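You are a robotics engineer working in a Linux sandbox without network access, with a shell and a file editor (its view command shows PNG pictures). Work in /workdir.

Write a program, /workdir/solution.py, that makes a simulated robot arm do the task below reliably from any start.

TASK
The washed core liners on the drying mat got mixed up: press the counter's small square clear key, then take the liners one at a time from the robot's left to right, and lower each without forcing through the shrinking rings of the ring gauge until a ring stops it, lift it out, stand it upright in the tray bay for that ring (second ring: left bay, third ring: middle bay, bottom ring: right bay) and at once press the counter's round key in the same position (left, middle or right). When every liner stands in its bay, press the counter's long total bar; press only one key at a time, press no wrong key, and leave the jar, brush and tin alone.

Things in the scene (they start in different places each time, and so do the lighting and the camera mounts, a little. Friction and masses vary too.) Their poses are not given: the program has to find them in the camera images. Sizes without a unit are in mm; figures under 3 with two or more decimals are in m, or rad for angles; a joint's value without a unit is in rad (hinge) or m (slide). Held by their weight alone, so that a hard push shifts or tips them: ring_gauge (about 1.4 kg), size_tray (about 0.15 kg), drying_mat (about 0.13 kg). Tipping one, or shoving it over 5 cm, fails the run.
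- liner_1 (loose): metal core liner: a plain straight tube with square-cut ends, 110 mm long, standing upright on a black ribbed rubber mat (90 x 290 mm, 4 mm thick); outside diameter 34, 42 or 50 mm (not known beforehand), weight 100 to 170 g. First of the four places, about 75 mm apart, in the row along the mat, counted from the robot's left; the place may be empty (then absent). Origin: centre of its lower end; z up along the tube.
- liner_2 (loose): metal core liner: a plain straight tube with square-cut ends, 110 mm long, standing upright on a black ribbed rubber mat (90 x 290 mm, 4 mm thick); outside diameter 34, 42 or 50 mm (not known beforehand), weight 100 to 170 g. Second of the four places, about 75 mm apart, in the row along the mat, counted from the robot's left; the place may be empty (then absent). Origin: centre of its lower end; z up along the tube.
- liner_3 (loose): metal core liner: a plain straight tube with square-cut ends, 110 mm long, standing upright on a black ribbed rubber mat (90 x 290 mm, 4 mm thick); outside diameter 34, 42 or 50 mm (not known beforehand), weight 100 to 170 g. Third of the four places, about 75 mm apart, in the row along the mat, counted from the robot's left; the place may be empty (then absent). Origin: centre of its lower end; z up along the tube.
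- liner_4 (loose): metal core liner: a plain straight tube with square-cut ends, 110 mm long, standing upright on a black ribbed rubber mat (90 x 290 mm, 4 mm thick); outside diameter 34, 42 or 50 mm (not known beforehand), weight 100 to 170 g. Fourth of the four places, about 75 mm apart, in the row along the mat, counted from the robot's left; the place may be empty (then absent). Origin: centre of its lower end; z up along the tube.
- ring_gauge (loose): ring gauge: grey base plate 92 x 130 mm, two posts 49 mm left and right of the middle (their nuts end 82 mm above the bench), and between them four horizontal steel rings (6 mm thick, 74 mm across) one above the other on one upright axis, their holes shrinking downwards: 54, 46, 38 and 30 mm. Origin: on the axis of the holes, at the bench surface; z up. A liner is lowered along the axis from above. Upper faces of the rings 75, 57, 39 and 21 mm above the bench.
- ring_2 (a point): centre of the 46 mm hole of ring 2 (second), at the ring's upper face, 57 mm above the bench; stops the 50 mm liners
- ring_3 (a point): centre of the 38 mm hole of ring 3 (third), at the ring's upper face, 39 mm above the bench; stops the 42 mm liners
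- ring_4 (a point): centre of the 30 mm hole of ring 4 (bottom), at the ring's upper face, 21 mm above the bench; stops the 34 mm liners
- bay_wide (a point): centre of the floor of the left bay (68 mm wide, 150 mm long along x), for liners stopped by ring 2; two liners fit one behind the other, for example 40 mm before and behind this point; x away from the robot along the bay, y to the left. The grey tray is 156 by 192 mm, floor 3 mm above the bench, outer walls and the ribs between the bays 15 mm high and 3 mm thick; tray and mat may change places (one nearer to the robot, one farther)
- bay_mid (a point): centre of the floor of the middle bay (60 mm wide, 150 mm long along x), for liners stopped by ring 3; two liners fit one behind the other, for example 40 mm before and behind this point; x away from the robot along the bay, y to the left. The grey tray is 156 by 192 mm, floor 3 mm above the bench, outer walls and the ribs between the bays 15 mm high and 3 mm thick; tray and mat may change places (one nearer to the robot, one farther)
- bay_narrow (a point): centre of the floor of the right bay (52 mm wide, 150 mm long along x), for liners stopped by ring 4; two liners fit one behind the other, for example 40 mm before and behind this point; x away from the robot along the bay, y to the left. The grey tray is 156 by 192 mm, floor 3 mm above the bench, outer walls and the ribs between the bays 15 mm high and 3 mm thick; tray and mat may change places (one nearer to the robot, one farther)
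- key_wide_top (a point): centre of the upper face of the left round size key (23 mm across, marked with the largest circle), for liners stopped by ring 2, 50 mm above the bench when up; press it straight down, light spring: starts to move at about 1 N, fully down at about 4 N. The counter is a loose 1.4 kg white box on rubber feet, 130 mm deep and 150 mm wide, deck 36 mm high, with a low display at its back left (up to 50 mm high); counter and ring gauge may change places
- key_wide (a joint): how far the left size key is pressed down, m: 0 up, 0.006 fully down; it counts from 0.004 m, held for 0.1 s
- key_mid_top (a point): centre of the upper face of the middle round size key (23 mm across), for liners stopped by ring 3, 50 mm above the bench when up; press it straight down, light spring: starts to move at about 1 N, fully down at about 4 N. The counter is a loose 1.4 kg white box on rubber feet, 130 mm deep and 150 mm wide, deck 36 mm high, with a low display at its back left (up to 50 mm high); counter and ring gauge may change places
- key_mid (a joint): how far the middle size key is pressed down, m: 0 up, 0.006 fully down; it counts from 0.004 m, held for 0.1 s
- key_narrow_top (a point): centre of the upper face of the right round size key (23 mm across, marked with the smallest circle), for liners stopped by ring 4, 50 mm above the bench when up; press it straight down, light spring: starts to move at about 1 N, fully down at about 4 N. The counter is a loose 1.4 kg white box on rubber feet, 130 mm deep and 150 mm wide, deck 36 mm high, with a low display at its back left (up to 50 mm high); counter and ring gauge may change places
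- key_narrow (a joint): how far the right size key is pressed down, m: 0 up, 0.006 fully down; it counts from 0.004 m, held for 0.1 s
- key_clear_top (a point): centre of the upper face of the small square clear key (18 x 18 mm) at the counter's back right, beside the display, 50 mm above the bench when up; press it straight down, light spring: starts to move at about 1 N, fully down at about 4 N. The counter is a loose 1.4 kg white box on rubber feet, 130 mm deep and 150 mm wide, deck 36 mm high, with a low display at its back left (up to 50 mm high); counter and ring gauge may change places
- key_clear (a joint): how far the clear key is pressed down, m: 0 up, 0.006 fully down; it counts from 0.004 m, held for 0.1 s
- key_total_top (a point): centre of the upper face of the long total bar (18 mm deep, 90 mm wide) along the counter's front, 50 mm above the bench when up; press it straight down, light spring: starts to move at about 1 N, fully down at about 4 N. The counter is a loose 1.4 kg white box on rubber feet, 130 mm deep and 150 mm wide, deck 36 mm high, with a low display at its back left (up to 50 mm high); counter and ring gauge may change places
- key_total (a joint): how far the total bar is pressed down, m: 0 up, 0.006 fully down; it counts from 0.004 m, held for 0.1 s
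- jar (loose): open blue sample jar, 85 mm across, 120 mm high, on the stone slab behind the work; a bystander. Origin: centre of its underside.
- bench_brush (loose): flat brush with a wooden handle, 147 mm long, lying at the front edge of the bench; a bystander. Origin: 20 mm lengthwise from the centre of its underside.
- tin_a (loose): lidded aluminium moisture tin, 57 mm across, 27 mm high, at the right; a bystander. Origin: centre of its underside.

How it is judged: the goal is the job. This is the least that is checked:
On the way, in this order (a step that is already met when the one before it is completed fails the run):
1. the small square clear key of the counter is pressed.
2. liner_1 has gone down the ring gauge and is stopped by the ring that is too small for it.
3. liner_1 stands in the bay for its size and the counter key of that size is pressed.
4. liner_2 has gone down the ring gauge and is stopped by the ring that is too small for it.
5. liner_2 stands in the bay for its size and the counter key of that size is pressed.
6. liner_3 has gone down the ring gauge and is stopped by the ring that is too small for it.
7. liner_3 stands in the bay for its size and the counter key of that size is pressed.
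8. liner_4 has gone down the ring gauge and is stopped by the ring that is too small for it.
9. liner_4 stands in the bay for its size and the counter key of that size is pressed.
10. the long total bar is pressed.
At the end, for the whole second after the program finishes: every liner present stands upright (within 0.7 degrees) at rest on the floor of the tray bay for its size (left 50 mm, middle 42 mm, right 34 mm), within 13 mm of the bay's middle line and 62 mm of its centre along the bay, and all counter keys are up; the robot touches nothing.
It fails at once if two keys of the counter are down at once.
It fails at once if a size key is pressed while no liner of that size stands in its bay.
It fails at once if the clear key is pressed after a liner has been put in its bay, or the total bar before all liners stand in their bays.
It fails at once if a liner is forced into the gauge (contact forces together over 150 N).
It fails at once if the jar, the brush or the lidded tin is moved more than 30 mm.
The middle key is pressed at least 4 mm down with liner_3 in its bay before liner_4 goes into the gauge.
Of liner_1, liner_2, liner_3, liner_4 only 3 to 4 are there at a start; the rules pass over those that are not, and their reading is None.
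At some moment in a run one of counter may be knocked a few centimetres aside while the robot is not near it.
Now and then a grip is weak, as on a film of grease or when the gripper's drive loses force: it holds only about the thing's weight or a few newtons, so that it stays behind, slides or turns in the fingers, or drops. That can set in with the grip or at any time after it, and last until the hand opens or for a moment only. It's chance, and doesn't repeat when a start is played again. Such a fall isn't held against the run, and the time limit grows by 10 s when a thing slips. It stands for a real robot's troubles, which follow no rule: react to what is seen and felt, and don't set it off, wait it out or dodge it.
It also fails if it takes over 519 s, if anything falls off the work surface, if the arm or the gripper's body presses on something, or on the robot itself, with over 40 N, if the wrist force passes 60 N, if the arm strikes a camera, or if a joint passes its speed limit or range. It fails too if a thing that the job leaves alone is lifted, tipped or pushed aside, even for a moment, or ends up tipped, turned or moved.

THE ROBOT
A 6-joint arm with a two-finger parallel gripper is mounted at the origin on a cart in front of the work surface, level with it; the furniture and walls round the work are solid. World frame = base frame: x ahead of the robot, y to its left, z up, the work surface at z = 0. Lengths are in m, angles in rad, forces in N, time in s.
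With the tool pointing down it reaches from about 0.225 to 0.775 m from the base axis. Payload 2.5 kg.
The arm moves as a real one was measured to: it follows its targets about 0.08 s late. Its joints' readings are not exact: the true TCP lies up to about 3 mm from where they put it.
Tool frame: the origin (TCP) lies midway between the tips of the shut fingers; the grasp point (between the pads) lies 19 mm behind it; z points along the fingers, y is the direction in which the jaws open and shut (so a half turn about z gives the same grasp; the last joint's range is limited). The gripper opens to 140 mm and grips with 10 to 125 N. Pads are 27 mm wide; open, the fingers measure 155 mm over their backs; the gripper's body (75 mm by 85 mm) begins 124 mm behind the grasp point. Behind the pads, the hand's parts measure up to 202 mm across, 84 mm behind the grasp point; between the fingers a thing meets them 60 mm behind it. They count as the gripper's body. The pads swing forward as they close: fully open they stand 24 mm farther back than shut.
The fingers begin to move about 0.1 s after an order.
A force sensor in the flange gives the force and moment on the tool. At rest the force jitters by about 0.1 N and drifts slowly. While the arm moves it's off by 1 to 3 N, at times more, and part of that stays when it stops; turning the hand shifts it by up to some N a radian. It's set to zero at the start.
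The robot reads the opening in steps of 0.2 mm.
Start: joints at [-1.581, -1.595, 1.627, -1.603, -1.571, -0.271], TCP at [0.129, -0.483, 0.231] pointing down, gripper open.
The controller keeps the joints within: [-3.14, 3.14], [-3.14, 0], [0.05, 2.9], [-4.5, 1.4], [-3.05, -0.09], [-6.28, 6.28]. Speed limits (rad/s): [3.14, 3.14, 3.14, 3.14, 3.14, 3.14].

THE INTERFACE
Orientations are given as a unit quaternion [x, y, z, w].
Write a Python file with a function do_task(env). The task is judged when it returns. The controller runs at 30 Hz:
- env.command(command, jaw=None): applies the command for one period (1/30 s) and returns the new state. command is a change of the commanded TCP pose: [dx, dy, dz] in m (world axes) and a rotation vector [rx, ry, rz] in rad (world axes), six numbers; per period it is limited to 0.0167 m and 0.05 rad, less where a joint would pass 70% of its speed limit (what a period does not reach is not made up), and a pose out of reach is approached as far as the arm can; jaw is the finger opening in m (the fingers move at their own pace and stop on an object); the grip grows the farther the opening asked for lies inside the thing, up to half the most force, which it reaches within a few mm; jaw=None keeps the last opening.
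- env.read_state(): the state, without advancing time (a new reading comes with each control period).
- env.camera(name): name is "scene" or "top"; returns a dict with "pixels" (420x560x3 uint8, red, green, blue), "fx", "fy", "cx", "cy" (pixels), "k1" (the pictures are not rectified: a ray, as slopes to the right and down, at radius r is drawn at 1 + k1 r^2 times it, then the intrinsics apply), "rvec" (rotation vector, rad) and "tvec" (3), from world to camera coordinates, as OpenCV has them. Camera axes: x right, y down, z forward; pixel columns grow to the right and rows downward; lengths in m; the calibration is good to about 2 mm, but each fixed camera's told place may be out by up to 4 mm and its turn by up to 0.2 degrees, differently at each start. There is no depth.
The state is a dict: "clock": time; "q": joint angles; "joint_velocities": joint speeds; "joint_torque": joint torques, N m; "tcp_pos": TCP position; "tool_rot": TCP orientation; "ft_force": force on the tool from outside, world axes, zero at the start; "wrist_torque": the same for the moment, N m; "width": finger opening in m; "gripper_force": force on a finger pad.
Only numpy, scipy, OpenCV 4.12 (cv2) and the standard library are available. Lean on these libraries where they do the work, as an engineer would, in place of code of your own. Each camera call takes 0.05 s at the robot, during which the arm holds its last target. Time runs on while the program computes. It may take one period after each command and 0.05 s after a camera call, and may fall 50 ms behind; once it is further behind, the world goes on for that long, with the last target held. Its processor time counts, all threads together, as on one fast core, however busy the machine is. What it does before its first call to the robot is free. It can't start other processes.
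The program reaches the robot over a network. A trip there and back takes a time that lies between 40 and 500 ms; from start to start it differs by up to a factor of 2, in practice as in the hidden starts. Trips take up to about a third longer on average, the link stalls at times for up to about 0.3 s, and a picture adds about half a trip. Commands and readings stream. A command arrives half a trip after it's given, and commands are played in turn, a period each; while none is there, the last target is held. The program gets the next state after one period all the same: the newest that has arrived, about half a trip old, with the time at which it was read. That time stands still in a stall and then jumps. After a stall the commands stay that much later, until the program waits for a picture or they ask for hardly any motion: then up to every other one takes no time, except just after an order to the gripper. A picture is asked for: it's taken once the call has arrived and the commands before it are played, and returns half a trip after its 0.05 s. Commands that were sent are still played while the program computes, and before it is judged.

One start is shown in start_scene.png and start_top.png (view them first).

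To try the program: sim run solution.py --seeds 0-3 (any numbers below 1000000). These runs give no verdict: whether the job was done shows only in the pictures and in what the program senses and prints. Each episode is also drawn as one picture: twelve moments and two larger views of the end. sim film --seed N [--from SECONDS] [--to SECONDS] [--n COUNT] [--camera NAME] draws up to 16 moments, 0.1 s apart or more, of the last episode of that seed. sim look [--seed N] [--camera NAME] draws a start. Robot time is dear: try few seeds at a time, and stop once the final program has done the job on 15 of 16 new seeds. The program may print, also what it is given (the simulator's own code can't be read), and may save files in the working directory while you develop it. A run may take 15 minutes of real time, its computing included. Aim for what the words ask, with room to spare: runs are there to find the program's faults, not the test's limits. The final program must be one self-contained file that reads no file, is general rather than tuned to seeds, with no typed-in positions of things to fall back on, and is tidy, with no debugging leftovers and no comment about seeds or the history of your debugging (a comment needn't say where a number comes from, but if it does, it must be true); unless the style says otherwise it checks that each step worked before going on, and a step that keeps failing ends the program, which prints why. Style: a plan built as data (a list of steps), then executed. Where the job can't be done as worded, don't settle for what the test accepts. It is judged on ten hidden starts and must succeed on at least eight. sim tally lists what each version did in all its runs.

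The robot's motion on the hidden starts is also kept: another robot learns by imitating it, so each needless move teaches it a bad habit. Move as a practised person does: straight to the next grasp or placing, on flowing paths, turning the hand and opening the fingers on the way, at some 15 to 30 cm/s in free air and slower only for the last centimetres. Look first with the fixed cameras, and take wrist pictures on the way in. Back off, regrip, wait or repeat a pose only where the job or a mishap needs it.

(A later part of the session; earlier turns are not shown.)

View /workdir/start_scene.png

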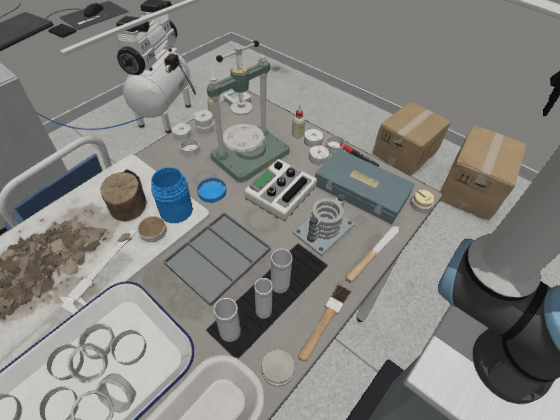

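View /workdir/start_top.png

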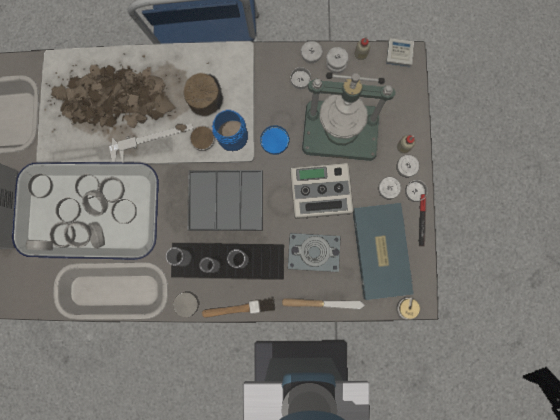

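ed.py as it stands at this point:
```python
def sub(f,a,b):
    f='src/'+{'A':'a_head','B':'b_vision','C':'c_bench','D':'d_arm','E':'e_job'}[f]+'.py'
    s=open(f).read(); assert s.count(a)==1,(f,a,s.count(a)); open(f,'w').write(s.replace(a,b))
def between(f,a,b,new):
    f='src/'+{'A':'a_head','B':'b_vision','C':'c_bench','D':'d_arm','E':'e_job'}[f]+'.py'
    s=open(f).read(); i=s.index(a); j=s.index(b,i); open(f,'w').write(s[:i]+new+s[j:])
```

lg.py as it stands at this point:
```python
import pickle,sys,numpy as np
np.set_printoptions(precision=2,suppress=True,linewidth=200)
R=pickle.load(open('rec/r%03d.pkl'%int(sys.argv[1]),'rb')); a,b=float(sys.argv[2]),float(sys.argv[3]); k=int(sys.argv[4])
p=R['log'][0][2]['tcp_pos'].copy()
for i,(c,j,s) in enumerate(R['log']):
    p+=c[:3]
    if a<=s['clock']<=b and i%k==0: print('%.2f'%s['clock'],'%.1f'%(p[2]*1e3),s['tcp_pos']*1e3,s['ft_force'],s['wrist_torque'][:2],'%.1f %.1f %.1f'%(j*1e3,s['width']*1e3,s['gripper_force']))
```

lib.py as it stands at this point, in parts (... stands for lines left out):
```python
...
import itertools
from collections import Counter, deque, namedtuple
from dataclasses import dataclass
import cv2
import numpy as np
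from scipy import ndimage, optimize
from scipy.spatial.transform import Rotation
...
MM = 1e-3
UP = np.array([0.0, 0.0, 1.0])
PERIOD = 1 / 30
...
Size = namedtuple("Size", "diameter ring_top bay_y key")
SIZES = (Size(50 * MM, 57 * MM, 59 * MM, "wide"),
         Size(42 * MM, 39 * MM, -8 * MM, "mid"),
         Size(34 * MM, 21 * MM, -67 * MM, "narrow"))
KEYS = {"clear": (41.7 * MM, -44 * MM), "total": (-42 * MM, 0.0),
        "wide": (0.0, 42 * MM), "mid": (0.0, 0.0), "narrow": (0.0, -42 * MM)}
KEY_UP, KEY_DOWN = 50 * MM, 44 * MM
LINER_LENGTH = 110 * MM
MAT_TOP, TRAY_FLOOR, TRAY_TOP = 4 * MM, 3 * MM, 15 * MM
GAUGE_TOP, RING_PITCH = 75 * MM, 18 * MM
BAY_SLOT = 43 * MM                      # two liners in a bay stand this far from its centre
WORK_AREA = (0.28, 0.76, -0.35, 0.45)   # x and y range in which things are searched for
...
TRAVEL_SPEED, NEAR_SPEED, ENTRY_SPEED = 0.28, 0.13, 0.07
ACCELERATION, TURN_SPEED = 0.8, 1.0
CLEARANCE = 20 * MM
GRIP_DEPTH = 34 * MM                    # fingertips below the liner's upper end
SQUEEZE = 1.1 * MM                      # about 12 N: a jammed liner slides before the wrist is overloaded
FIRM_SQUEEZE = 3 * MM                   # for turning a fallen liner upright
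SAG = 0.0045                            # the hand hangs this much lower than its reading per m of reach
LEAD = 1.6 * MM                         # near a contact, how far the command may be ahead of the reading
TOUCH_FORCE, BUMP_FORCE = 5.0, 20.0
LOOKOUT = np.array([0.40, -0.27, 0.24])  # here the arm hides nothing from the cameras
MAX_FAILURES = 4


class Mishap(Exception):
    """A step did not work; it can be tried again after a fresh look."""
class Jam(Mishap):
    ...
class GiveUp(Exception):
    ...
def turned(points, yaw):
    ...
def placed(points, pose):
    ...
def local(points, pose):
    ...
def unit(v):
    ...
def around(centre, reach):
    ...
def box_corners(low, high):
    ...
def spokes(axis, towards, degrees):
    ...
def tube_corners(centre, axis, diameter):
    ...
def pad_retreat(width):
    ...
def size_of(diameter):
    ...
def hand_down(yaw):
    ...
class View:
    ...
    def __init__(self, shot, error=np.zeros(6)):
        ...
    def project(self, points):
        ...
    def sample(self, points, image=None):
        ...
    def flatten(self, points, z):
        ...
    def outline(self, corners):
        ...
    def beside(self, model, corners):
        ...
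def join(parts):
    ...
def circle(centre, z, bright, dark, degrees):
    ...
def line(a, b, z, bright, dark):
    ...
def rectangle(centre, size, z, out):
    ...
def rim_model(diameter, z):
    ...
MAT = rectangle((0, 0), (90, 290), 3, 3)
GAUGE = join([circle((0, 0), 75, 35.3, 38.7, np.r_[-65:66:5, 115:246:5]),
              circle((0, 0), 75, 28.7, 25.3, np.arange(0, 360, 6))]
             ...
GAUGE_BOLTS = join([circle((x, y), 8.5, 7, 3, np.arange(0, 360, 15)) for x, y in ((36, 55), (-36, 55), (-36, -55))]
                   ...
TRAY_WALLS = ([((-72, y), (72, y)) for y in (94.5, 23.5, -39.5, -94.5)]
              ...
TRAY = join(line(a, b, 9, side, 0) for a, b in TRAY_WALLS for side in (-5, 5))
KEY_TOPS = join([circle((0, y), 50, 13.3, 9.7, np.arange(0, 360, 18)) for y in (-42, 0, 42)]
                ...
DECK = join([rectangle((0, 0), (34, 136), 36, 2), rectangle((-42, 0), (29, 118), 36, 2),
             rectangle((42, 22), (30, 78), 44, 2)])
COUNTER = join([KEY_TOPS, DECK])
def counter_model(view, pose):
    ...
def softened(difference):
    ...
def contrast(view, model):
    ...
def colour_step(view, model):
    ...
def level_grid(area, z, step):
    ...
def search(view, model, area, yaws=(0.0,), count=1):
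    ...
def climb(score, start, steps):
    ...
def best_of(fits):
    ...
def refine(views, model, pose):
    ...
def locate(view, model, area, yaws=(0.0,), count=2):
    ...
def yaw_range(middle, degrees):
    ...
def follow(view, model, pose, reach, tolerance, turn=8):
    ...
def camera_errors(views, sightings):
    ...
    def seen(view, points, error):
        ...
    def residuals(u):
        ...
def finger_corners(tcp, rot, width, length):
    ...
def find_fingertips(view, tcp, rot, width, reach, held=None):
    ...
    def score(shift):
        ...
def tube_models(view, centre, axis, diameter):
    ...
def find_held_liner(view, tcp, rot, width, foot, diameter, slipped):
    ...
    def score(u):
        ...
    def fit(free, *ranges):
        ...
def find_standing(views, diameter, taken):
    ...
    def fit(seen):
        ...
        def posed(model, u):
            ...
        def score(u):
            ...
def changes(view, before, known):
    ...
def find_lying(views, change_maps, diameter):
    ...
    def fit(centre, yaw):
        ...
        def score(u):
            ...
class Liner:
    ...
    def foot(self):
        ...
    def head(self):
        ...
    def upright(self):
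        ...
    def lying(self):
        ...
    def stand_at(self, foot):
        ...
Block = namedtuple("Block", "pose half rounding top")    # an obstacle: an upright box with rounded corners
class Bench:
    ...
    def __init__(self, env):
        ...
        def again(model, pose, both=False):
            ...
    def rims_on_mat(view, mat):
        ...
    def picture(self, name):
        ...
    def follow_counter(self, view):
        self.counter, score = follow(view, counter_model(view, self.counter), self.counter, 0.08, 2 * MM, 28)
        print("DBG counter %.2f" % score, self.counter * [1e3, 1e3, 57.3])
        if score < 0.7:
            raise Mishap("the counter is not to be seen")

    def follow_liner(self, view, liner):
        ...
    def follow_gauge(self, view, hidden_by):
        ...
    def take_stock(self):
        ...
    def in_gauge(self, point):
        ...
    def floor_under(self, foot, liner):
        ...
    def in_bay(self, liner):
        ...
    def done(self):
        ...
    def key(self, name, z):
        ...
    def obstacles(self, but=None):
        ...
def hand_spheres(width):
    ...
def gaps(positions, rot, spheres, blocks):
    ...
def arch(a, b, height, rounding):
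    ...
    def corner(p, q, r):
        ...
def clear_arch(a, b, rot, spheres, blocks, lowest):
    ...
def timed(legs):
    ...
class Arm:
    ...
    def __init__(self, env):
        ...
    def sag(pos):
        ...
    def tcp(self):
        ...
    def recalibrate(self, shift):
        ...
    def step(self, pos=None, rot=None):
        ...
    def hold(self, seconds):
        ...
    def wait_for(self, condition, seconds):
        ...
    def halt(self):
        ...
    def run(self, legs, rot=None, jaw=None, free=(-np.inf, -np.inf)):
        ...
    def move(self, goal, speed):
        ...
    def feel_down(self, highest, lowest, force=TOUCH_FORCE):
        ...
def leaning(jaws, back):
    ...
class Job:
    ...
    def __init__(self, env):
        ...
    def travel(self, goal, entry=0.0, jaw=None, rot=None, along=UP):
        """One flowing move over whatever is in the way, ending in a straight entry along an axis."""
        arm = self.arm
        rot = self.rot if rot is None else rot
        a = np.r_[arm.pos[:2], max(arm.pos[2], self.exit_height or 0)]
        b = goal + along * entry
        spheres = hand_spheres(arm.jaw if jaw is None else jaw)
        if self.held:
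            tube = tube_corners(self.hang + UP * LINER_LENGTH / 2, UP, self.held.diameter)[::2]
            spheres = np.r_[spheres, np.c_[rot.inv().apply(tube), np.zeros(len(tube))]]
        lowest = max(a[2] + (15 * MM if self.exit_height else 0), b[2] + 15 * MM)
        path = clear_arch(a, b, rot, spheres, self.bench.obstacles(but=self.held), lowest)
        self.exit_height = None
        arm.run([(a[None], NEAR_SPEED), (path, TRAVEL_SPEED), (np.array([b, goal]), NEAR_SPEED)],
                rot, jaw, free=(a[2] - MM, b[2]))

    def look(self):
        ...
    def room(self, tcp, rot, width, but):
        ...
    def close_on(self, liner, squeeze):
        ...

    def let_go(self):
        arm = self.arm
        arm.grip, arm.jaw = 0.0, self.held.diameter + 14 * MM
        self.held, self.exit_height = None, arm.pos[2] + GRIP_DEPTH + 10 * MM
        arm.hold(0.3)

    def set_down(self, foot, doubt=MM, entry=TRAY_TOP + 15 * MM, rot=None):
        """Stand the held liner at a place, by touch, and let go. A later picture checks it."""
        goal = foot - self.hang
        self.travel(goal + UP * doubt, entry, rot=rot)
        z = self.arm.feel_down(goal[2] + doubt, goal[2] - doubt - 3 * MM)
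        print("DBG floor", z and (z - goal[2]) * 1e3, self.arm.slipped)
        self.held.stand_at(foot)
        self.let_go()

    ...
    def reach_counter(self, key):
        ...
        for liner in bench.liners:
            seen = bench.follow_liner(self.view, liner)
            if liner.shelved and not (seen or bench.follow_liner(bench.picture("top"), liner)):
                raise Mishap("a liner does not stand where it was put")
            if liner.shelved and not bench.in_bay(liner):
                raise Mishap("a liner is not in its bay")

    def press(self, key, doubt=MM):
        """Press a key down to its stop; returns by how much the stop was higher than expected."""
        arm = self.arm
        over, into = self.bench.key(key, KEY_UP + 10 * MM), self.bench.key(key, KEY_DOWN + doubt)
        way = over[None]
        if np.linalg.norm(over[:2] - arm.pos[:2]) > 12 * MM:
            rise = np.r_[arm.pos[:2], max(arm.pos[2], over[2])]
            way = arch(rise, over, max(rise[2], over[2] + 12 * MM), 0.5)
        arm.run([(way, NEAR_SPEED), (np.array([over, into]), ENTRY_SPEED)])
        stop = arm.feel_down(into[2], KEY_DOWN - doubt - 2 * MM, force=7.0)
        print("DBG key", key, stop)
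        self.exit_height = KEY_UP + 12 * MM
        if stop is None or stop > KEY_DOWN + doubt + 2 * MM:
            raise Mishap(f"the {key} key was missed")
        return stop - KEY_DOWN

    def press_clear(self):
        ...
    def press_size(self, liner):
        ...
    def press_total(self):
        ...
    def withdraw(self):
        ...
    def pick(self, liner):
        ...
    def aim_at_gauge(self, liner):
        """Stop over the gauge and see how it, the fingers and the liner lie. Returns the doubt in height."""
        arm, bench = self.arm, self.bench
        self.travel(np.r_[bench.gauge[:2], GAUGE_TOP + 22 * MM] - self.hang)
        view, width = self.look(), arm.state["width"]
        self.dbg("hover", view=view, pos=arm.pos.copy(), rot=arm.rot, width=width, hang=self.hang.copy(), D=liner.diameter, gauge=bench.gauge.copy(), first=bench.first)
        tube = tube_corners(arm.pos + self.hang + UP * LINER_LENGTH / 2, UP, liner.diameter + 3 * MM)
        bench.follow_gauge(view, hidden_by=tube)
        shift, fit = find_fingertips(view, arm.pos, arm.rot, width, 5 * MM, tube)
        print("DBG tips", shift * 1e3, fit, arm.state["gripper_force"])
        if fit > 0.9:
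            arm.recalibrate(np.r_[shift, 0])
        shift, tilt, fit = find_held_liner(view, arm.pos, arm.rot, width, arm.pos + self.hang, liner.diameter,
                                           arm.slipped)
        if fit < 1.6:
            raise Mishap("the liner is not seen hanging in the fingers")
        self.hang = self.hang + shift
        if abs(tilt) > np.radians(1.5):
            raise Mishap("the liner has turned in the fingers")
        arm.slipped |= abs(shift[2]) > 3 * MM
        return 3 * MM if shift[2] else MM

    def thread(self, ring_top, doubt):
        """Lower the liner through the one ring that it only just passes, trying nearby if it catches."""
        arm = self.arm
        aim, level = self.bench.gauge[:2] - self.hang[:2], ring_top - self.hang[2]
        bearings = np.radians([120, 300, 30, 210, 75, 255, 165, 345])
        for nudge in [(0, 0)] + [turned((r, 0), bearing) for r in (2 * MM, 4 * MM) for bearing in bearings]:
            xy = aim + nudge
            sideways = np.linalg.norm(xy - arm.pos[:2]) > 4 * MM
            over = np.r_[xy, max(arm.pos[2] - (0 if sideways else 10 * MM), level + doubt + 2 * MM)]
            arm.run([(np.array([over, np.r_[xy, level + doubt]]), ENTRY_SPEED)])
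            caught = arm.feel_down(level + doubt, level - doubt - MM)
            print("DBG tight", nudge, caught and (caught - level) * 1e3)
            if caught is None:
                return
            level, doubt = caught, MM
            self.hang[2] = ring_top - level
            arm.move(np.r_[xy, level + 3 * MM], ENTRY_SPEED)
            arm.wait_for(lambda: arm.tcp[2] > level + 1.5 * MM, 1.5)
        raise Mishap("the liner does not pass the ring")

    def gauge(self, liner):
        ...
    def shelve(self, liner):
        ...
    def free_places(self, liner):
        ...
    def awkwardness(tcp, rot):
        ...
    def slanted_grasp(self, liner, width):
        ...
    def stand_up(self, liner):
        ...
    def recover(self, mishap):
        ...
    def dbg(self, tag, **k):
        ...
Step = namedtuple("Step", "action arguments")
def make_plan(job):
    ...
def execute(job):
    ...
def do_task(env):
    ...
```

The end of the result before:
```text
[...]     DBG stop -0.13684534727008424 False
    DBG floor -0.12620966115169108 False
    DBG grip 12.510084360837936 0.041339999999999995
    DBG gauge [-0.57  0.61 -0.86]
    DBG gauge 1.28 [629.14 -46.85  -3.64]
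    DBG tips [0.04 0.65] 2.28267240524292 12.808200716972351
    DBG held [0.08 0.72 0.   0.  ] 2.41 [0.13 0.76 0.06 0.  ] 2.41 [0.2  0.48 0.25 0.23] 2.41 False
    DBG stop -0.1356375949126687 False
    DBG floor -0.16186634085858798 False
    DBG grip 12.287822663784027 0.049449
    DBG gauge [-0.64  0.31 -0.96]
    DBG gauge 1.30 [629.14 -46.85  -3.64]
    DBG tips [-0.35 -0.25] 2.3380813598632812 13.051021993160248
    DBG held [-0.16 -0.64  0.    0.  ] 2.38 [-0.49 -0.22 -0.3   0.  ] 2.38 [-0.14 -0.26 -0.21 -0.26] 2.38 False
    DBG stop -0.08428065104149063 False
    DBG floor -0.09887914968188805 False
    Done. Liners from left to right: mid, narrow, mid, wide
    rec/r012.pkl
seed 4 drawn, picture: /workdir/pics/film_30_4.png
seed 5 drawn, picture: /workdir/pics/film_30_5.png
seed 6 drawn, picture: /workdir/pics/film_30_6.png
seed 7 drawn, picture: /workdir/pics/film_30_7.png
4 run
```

```bash
cd /workdir; cat > pl.py <<'E'
import pickle,sys,numpy as np,cv2
R=pickle.load(open('rec/r%03d.pkl'%int(sys.argv[1]),'rb')); t0,t1=float(sys.argv[2]),float(sys.argv[3])
S=[l[2] for l in R['log']]; t=np.array([s['clock'] for s in S]); k=np.r_[True,np.diff(t)>0]&(t>=t0)&(t<=t1)
P=np.array([s['tcp_pos'] for s in S])[k]; F=np.array([s['ft_force'][2] for s in S])[k]; W=np.array([s['width'] for s in S])[k]; t=t[k]
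v=np.linalg.norm(np.gradient(P,t,axis=0),axis=1)
im=np.full((900,1800,3),255,np.uint8); X=(t-t0)/(t1-t0)*1800
for s in range(int(t0),int(t1)+1): x=int((s-t0)/(t1-t0)*1800); cv2.line(im,(x,0),(x,500),(225,)*3); cv2.putText(im,str(s),(x,12),0,.4,(0,0,0))
for y,c in ((250-v*700,(255,0,0)),(500-P[:,2]*1000,(0,0,0)),(490-F*4,(0,0,255)),(500-W*1000,(0,160,0))): cv2.polylines(im,[np.c_[X,y].astype(np.int32)],False,c)
cv2.polylines(im,[np.c_[600-P[:,1]*1400,890-P[:,2]*1400].astype(np.int32)],False,0); cv2.polylines(im,[np.c_[1500-P[:,1]*900,1180-P[:,0]*900].astype(np.int32)],False,0)
cv2.imwrite('top.png',im)
E
python3 pl.py 12 0 52
```

View /workdir/top.png

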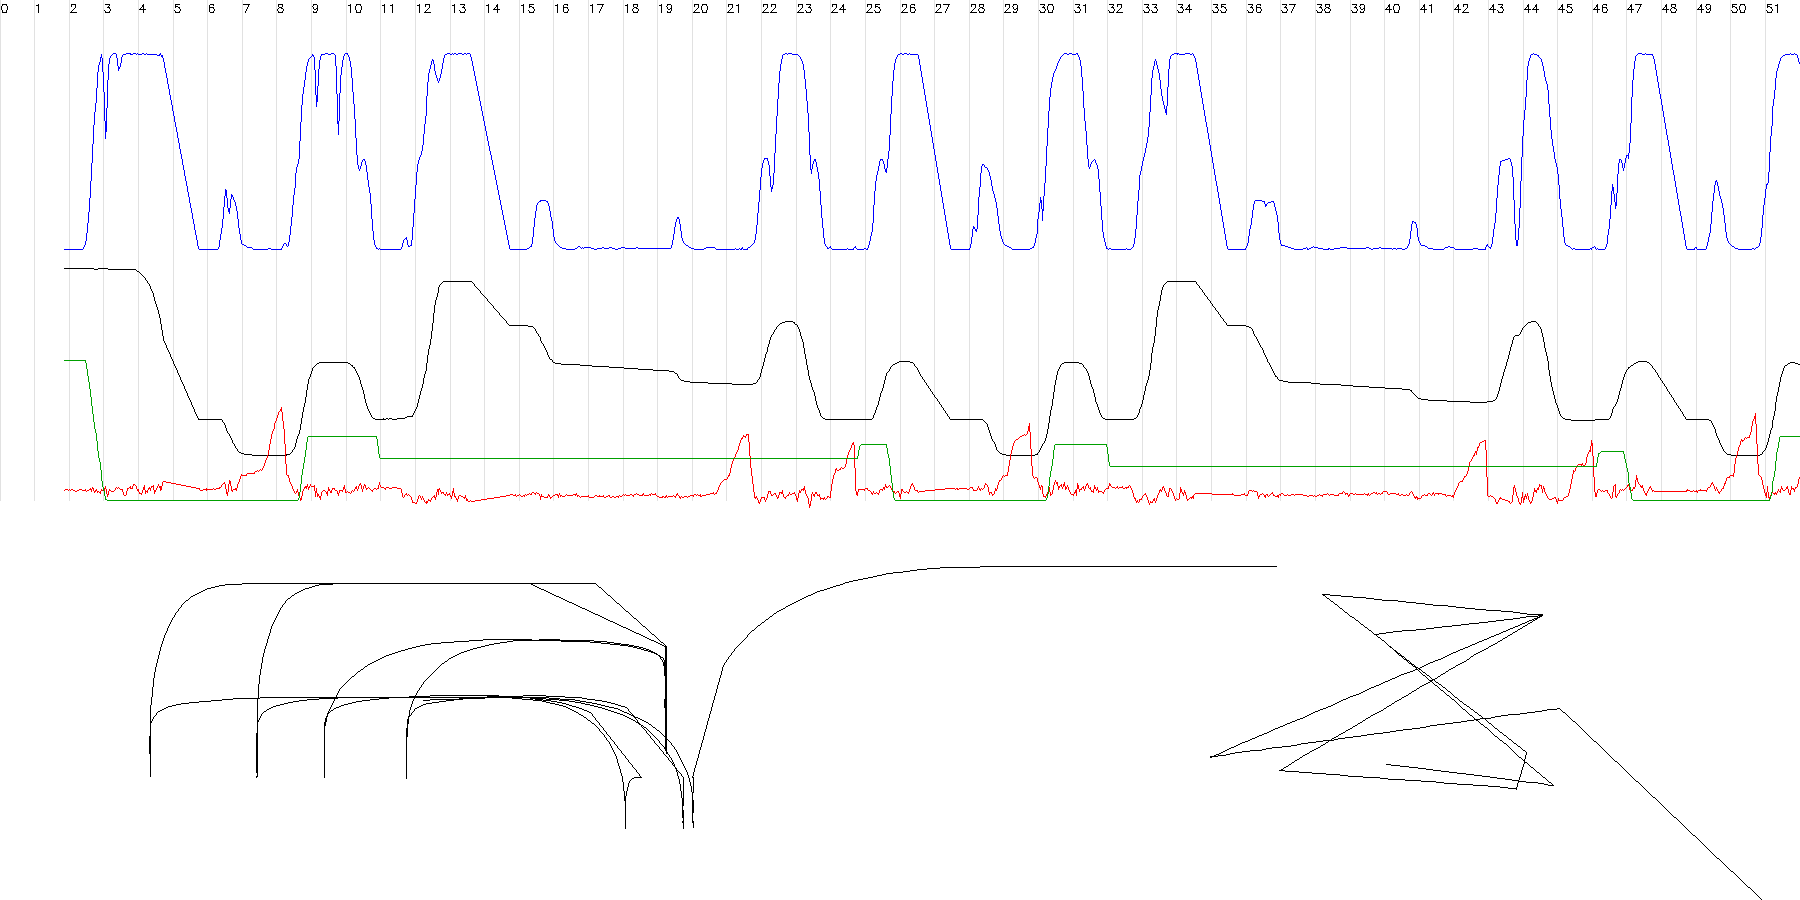

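```bash
cd /workdir; python3 - <<'E'
from ed import *
sub('E','return 3 * MM if shift[2] else MM','return 2.5 * MM if arm.slipped else DOUBT')
sub('E','arm.slipped |= abs(shift[2]) > 3 * MM','arm.slipped |= abs(shift[2]) > MM')
sub('E','def set_down(self, foot, doubt=MM,','def set_down(self, foot, doubt=DOUBT,')
sub('E','def press(self, key, doubt=MM)','def press(self, key, doubt=DOUBT)')
sub('E','level, doubt = caught, MM','level, doubt = caught, DOUBT')
sub('E','(15 * MM if self.exit_height else 0), b[2] + 15 * MM)','(25 * MM if self.exit_height else 0), b[2] + 20 * MM)')
sub('A','TOUCH_FORCE, BUMP','DOUBT = 0.6 * MM                        # how well the height of a contact is known, unless something slipped\nTOUCH_FORCE, BUMP')
E
cat > sliptail.py <<'E'
_pick=Job.pick; _shelve=Job.shelve
ST=dict(n=0,k=None,dur=0,rng=None)
def hook(s,jaw):
    if ST['k'] is None: return jaw
    ST['k']-=1
    if ST['k']==0: print('INJECT',ST['dur'],REC['log'][-1][2]['clock'])
    if ST['k']<=-ST['dur']: ST['k']=None; return jaw
    return jaw+.0025 if ST['k']<=0 else jaw
HOOK=hook
def arm_it(job,phase):
    if ST['rng'] is None: ST['rng']=np.random.default_rng(int(job.bench.gauge[0]*1e6)+SALT); ST['done']=set()
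    key=(phase,job.bench.done())
    if key in PLAN and key not in ST['done']:
        ST['done'].add(key); ST['dur']=PLAN[key]; ST['k']=int(ST['rng'].integers(*WIN))
def pick(self,l): _pick(self,l); arm_it(self,'carry')
def shelve(self,l): arm_it(self,'shelve'); _shelve(self,l)
Job.pick=pick; Job.shelve=shelve
E
cat src/[a-e]_*.py > lib.py; (cat lib.py src/z_dev.py sliptail.py; echo "SALT=0;WIN=(18,32);PLAN={('carry',0):2,('shelve',1):2,('shelve',2):1}") > dev.py; sim run dev.py --seeds 11-12 | grep -v -e 'DBG liner' -e 'DBG key' -e 'DBG counter' -e 'tight (0, 0) None' -e 'DBG gauge' -e 'DBG tips'
```

```text
seed 11: ran (117.93 s, 4.28 s of it while the program computed)
  peaks (forces smoothed over 0.04 s; joint_speed as a share of its limit): {'wrist_N': 28.97, 'joint_speed': 0.48}
  printed:
    DBG calib [-2.22 -0.71] 0.027861272686613425 2.135272264480591
    DBG grip 13.02436888217926 0.041339999999999995
    INJECT 2 11.2
    DBG held [-1.2  -0.96  0.    0.  ] 0.77 [ -0.25  -1.44 -30.97   0.  ] 2.27 [  1.17  -0.73 -18.1  -12.76] 2.00 True
    DBG tight (0, 0) -1.344422502758097
    DBG tight [-0.  0.] 0.11382090520387078
    DBG tight [ 0. -0.] -0.15227232276812663
    DBG tight [0. 0.] 0.06479610854370765
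    DBG tight [-0. -0.] None
    DBG stop 0.9251873100373509 True
    DBG grip 12.34413743019104 0.041339999999999995
    DBG floor 0.24074976607098286 False
    DBG grip 11.029419153928757 0.041498999999999994
    DBG held [0.32 1.42 0.   0.  ] 2.72 [-0.1   2.26 -1.03  0.  ] 2.72 [0.41 1.   0.32 0.55] 2.79 False
    DBG stop -0.026904106332020783 False
    INJECT 2 42.95
    43.6 s, shelve: the liner has left the fingers
    DBG standing [384.24 182.79 149.54] [0.4  0.02 0.92] 0.15919504
    DBG lying [494.44  75.1   22.81] [ 1.    0.05 -0.01] 4.372428894042969
    DBG slant [494.44  75.1   22.81] [0.51 0.02 0.86] 0.004179607835680194 0
    DBG grip 24.484785497188568 0.040068
    DBG upright 0.06707296653885256 [605.7  276.21   4.  ] [-0.47  0.73  0.5 ]
    57.9 s, stand_up: the liner has left the fingers
    DBG standing [556.03  64.09  78.92] [0. 0. 1.] 0.2933707
    DBG lying [493.74  78.27  20.24] [ 1.    0.05 -0.02] 4.3655548095703125
    DBG slant [493.74  78.27  20.24] [0.51 0.02 0.86] 0.001843601075577253 0
    DBG grip 17.407612027535606 0.041976
    DBG upright 0.0669359454698179 [605.7  276.21   4.  ] [-0.47  0.73  0.5 ]
    DBG floor -0.9683770214741829 False
    DBG grip 8.764602988958359 0.041498999999999994
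    DBG floor -0.07277510594616565 False
    DBG grip 8.538535684347153 0.049608
    DBG held [0.33 1.61 0.   0.  ] 2.73 [0.53 1.35 0.4  0.  ] 2.74 [0.86 0.71 1.18 0.47] 2.76 False
    DBG stop -0.031845347856634953 False
    INJECT 1 101.3667
    DBG floor 7.216804406068575 True
    104.0 s, reach_counter: the hand met something unexpected
    Done. Liners from left to right: mid, mid, wide
    rec/r014.pkl
seed 12: ran (115.56 s, 2.23 s of it while the program computed)
  peaks (forces smoothed over 0.04 s; joint_speed as a share of its limit): {'wrist_N': 39.41, 'joint_speed': 0.37}
  printed:
    DBG calib [ 1.15 -0.02] -0.04240449232285892 1.7544233798980713
    DBG grip 12.333477884531021 0.041339999999999995
    INJECT 2 12.3083
    DBG held [-0.   -2.44  0.    0.  ] 0.88 [ -0.07  -0.75 -29.78   0.  ] 2.41 [  0.14  -0.95 -29.37  -0.75] 2.52 True
    DBG stop -1.3570009022927931 True
    DBG grip 10.386020243167877 0.041498999999999994
    DBG floor 0.23048005295087104 False
    DBG grip 8.033762276172638 0.033548999999999995
    DBG held [-0.05  1.15  0.    0.  ] 2.42 [-0.23  1.83 -1.06  0.  ] 2.40 [0.1  0.8  0.34 0.53] 2.47 False
    DBG stop -0.08270433574512903 False
    INJECT 2 42.0917
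    42.9 s, shelve: the liner has left the fingers
    DBG standing [680.07 138.84 162.15] [ 0.21 -0.1   0.97] 0.15719788
    DBG lying [599.84 147.88  20.09] [ 1.   -0.01  0.01] 4.966542720794678
    DBG slant [584.84 148.06  19.99] [-0.51  0.01  0.86] -6.797217944099279e-05 0
    DBG grip 10.609444439469371 0.033866999999999994
    DBG upright 0.06510537717003556 [466.38 312.07   4.  ] [ 0.66 -0.56  0.5 ]
    DBG floor 2.553626420052177 False
    DBG grip 10.59105858206749 0.033389999999999996
    DBG floor -0.07794695064289314 False
    DBG grip 12.336188703775406 0.041339999999999995
    DBG held [-0.04  1.    0.    0.  ] 2.64 [ 0.51 -0.02  1.24  0.  ] 2.64 [0.22 0.42 0.75 0.03] 2.65 False
    DBG stop -0.029804416911444198 False
    INJECT 1 87.575
    DBG floor 6.885819192844423 True
    DBG grip 12.853304296731949 0.049449
    DBG held [ 0.11 -0.04  0.    0.  ] 2.80 [ 0.07  0.03 -0.08  0.  ] 2.80 [ 0.11 -0.09  0.05  0.41] 2.82 False
    DBG stop -0.00775338607494902 False
    DBG floor -0.12994550191275378 False
    Done. Liners from left to right: mid, narrow, mid, wide
    rec/r013.pkl
seed 11 drawn, picture: /workdir/pics/film_32_11.png
seed 12 drawn, picture: /workdir/pics/film_32_12.png
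2 run
```

```bash
cd /workdir; python3 lg.py 14 53.5 58 4; sim film --seed 11 --from 52 --to 82 --n 16
```

```bash
cd /workdir; python3 lg.py 13 88 91 3; ls -t pics | head -3
```

```text
53.50 177.9 [473.55  -9.29 231.69] [-1.12  2.08  0.83] [ 0.17 -0.77] 64.0 63.9 0.0
53.58 158.0 [477.29   4.34 227.97] [-0.26  2.12  0.71] [ 0.15 -0.8 ] 64.0 63.9 0.0
53.58 141.5 [477.29   4.34 227.97] [-0.26  2.12  0.71] [ 0.15 -0.8 ] 64.0 63.9 0.0
53.91 124.0 [491.57  56.92 196.68] [ 2.66  5.23 -1.96] [ 0.36 -1.25] 64.0 63.9 0.0
54.04 106.6 [492.35  60.18 193.08] [-0.27  1.23  2.73] [-0.12 -0.71] 64.0 63.9 0.0
54.14 89.3 [494.43  66.43 183.49] [1.13 1.48 1.43] [ 0.07 -0.9 ] 64.0 63.9 0.0
54.29 72.0 [496.45  74.84 160.72] [-0.12  3.34  0.31] [ 0.08 -1.02] 64.0 63.9 0.0
54.43 54.6 [497.08  76.87 142.77] [0.08 4.17 0.71] [ 0.03 -0.97] 64.0 63.9 0.0
54.57 37.8 [497.07  77.05 125.29] [0.47 1.83 1.07] [ 0.01 -0.96] 64.0 63.9 0.0
54.67 28.4 [497.07  77.06 111.26] [1.47 1.89 1.05] [ 0.02 -0.96] 64.0 63.9 0.0
54.82 27.1 [497.06  77.06  92.82] [0.96 3.44 1.23] [ 0.02 -0.95] 64.0 63.9 0.0
54.97 26.3 [497.05  77.04  73.31] [0.99 2.83 0.86] [ 0.03 -0.96] 64.0 63.9 0.0
55.10 26.0 [497.07  77.04  56.  ] [0.05 2.27 0.89] [ 0.03 -0.96] 64.0 63.9 0.0
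55.24 25.9 [496.96  77.06  38.3 ] [1.11 2.85 0.22] [ 0.02 -1.  ] 64.0 63.9 0.0
55.33 25.8 [496.83  77.06  30.56] [0.24 3.1  0.03] [ 0.03 -1.02] 64.0 63.9 0.0
55.49 25.8 [496.96  77.06  27.13] [0.11 3.02 0.8 ] [ 0.02 -0.97] 64.0 63.9 0.0
55.63 25.4 [497.03  77.04  26.35] [0.95 2.34 1.14] [ 0.02 -0.96] 64.0 63.9 0.0
55.77 24.9 [497.03  77.04  25.9 ] [1.22 2.43 1.09] [ 0.02 -0.96] 64.0 63.9 0.0
55.88 24.5 [497.02  77.05  25.79] [0.97 2.37 0.73] [ 0.03 -0.95] 64.0 63.9 0.0
56.04 24.3 [497.02  77.06  25.63] [0.8  2.14 1.06] [ 0.03 -0.96] 64.0 63.9 0.0
56.18 24.0 [497.04  77.04  25.12] [0.65 2.57 0.87] [ 0.03 -0.96] 64.0 63.9 0.0
56.31 23.6 [497.02  77.05  24.69] [0.8  2.52 0.34] [ 0.03 -0.96] 64.0 63.9 0.0
56.44 23.2 [497.03  77.04  24.4 ] [0.69 2.56 0.37] [ 0.03 -0.96] 64.0 63.9 0.0
56.57 23.1 [497.05  77.04  24.23] [0.49 2.53 0.37] [ 0.03 -0.96] 39.0 63.9 0.0
56.71 23.1 [497.04  77.05  23.85] [0.75 2.36 0.84] [ 0.03 -0.96] 39.0 63.9 0.0
56.84 23.1 [497.03  77.06  23.43] [0.87 2.59 1.09] [ 0.02 -0.95] 39.0 63.9 0.0
56.94 23.1 [497.03  77.05  23.18] [0.09 2.09 1.09] [ 0.03 -0.96] 39.0 63.9 0.0
57.12 23.1 [497.04  77.04  23.26] [0.01 2.22 4.41] [ 0.05 -0.34] 39.0 40.1 24.5
57.30 25.9 [497.06  77.03  23.3 ] [0.38 2.01 3.51] [ 0.   -0.49] 39.0 39.9 25.6
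57.37 38.6 [497.07  77.03  23.27] [0.3  1.95 1.9 ] [ 0.01 -0.82] 39.0 40.9 12.9
57.54 55.9 [497.04  77.04  23.2 ] [0.12 2.25 2.  ] [ 0.01 -0.77] 39.0 41.2 9.5
57.70 73.2 [496.99  77.03  23.97] [-0.29  2.83 -0.04] [ 0.01 -1.01] 39.0 41.2 9.0
57.78 90.6 [496.83  77.06  26.63] [ 0.41  3.26 -0.04] [ 0.02 -1.01] 39.0 41.2 6.7
57.97 105.3 [496.97  77.04  45.86] [ 2.48  2.26 -0.8 ] [ 0.02 -0.96] 39.0 39.0 0.0
picture: /workdir/pics/part_1_11.png
```

```text
88.16 201.2 [475.77 -27.4  167.13] [-1.52 -0.21 -2.85] [-0.17  0.08] 40.9 41.3 12.5
88.26 195.2 [478.22 -20.59 178.9 ] [-1.72 -1.38 -0.93] [-0.27  0.07] 40.9 41.3 12.5
88.36 183.4 [485.11  -3.67 190.78] [-1.69 -1.41 -1.92] [-0.23  0.15] 40.9 41.5 7.3
88.46 164.7 [494.33  20.26 198.15] [-0.35 -0.4   0.63] [-0.04 -0.02] 40.9 41.3 11.1
88.55 141.1 [503.38  43.95 201.63] [-0.85  1.5   0.04] [-0.01 -0.03] 40.9 41.3 11.1
88.61 120.2 [509.2   59.17 202.78] [-1.15  1.44 -0.76] [-0.   -0.03] 40.9 41.3 11.1
88.70 105.0 [518.38  83.12 203.41] [-0.11 -0.11 -0.42] [ 0.01 -0.02] 40.9 41.3 11.1
88.87 92.3 [535.08 126.36 199.61] [-1.49  0.19  0.24] [ 0.   -0.05] 40.9 41.3 11.1
88.96 83.5 [543.93 149.22 192.75] [-1.63  0.55  0.54] [ 0.06 -0.05] 40.9 41.3 11.1
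89.07 80.8 [553.23 173.3  177.97] [-1.08  0.46  0.61] [ 0.13 -0.1 ] 40.9 41.3 11.1
89.13 80.3 [557.66 185.06 164.78] [-0.06  1.31 -0.08] [ 0.19 -0.11] 40.9 41.3 11.1
89.23 79.7 [561.81 196.34 141.6 ] [-0.11  1.   -1.16] [ 0.17 -0.12] 40.9 41.3 11.1
89.37 79.4 [563.32 201.08 114.9 ] [-1.01  1.56 -1.4 ] [ 0.04 -0.04] 40.9 41.3 11.1
89.43 79.2 [563.5  201.41 105.1 ] [-0.73  1.11  0.16] [-0.02 -0.07] 40.9 41.3 11.1
89.56 79.1 [563.57 201.42  89.87] [-1.06  0.9  -1.36] [-0.03 -0.08] 40.9 41.3 11.1
89.65 84.1 [564.41 201.53  84.73] [-9.77 -0.11 31.81] [-0.34  3.16] 40.9 41.3 15.0
89.75 84.1 [564.57 201.69  83.08] [-8.49 -0.06 30.91] [-0.32  2.73] 56.0 41.3 15.4
89.85 84.1 [564.89 201.7   82.65] [-10.74  -0.23  36.45] [-0.34  3.56] 56.0 41.3 16.0
89.94 84.1 [564.91 201.76  82.35] [-11.56  -0.63  38.21] [-0.36  3.78] 56.0 41.3 16.2
90.01 85.4 [564.9  201.74  82.21] [-11.41  -0.15  37.25] [-0.33  3.77] 56.0 41.3 16.2
90.10 92.0 [564.94 201.75  82.18] [-11.3   -1.    38.03] [-0.38  3.76] 56.0 41.3 16.4
90.25 103.9 [564.11 201.56  83.26] [-1.46 -0.01 -0.9 ] [-0.07 -0.02] 56.0 41.3 13.1
90.33 116.9 [563.88 201.45  84.24] [-0.73  0.99  0.02] [-0.03 -0.01] 56.0 47.2 0.0
90.45 129.7 [563.8  201.45  84.2 ] [-0.59  1.08 -0.12] [-0.04 -0.02] 0.0 56.0 0.0
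90.55 140.3 [563.76 201.4   84.14] [-0.57  0.94 -0.22] [-0.06 -0.02] 0.0 56.0 0.0
90.65 147.2 [563.65 201.4   85.11] [-0.82  0.41 -0.26] [-0.04 -0.02] 0.0 56.0 0.0
90.74 151.1 [563.53 201.38  89.81] [ 0.13  0.23 -1.06] [-0.02 -0.01] 0.0 56.0 0.0
90.87 152.7 [563.66 201.39 103.55] [-0.35  0.39 -0.08] [-0.   -0.02] 0.0 56.0 0.0
90.97 152.9 [563.8  201.37 116.6 ] [-0.75  1.33  0.74] [-0.01 -0.04] 0.0 56.0 0.0
part_1_11.png
film_32_12.png
film_32_11.png
```

View /workdir/pics/part_1_11.png

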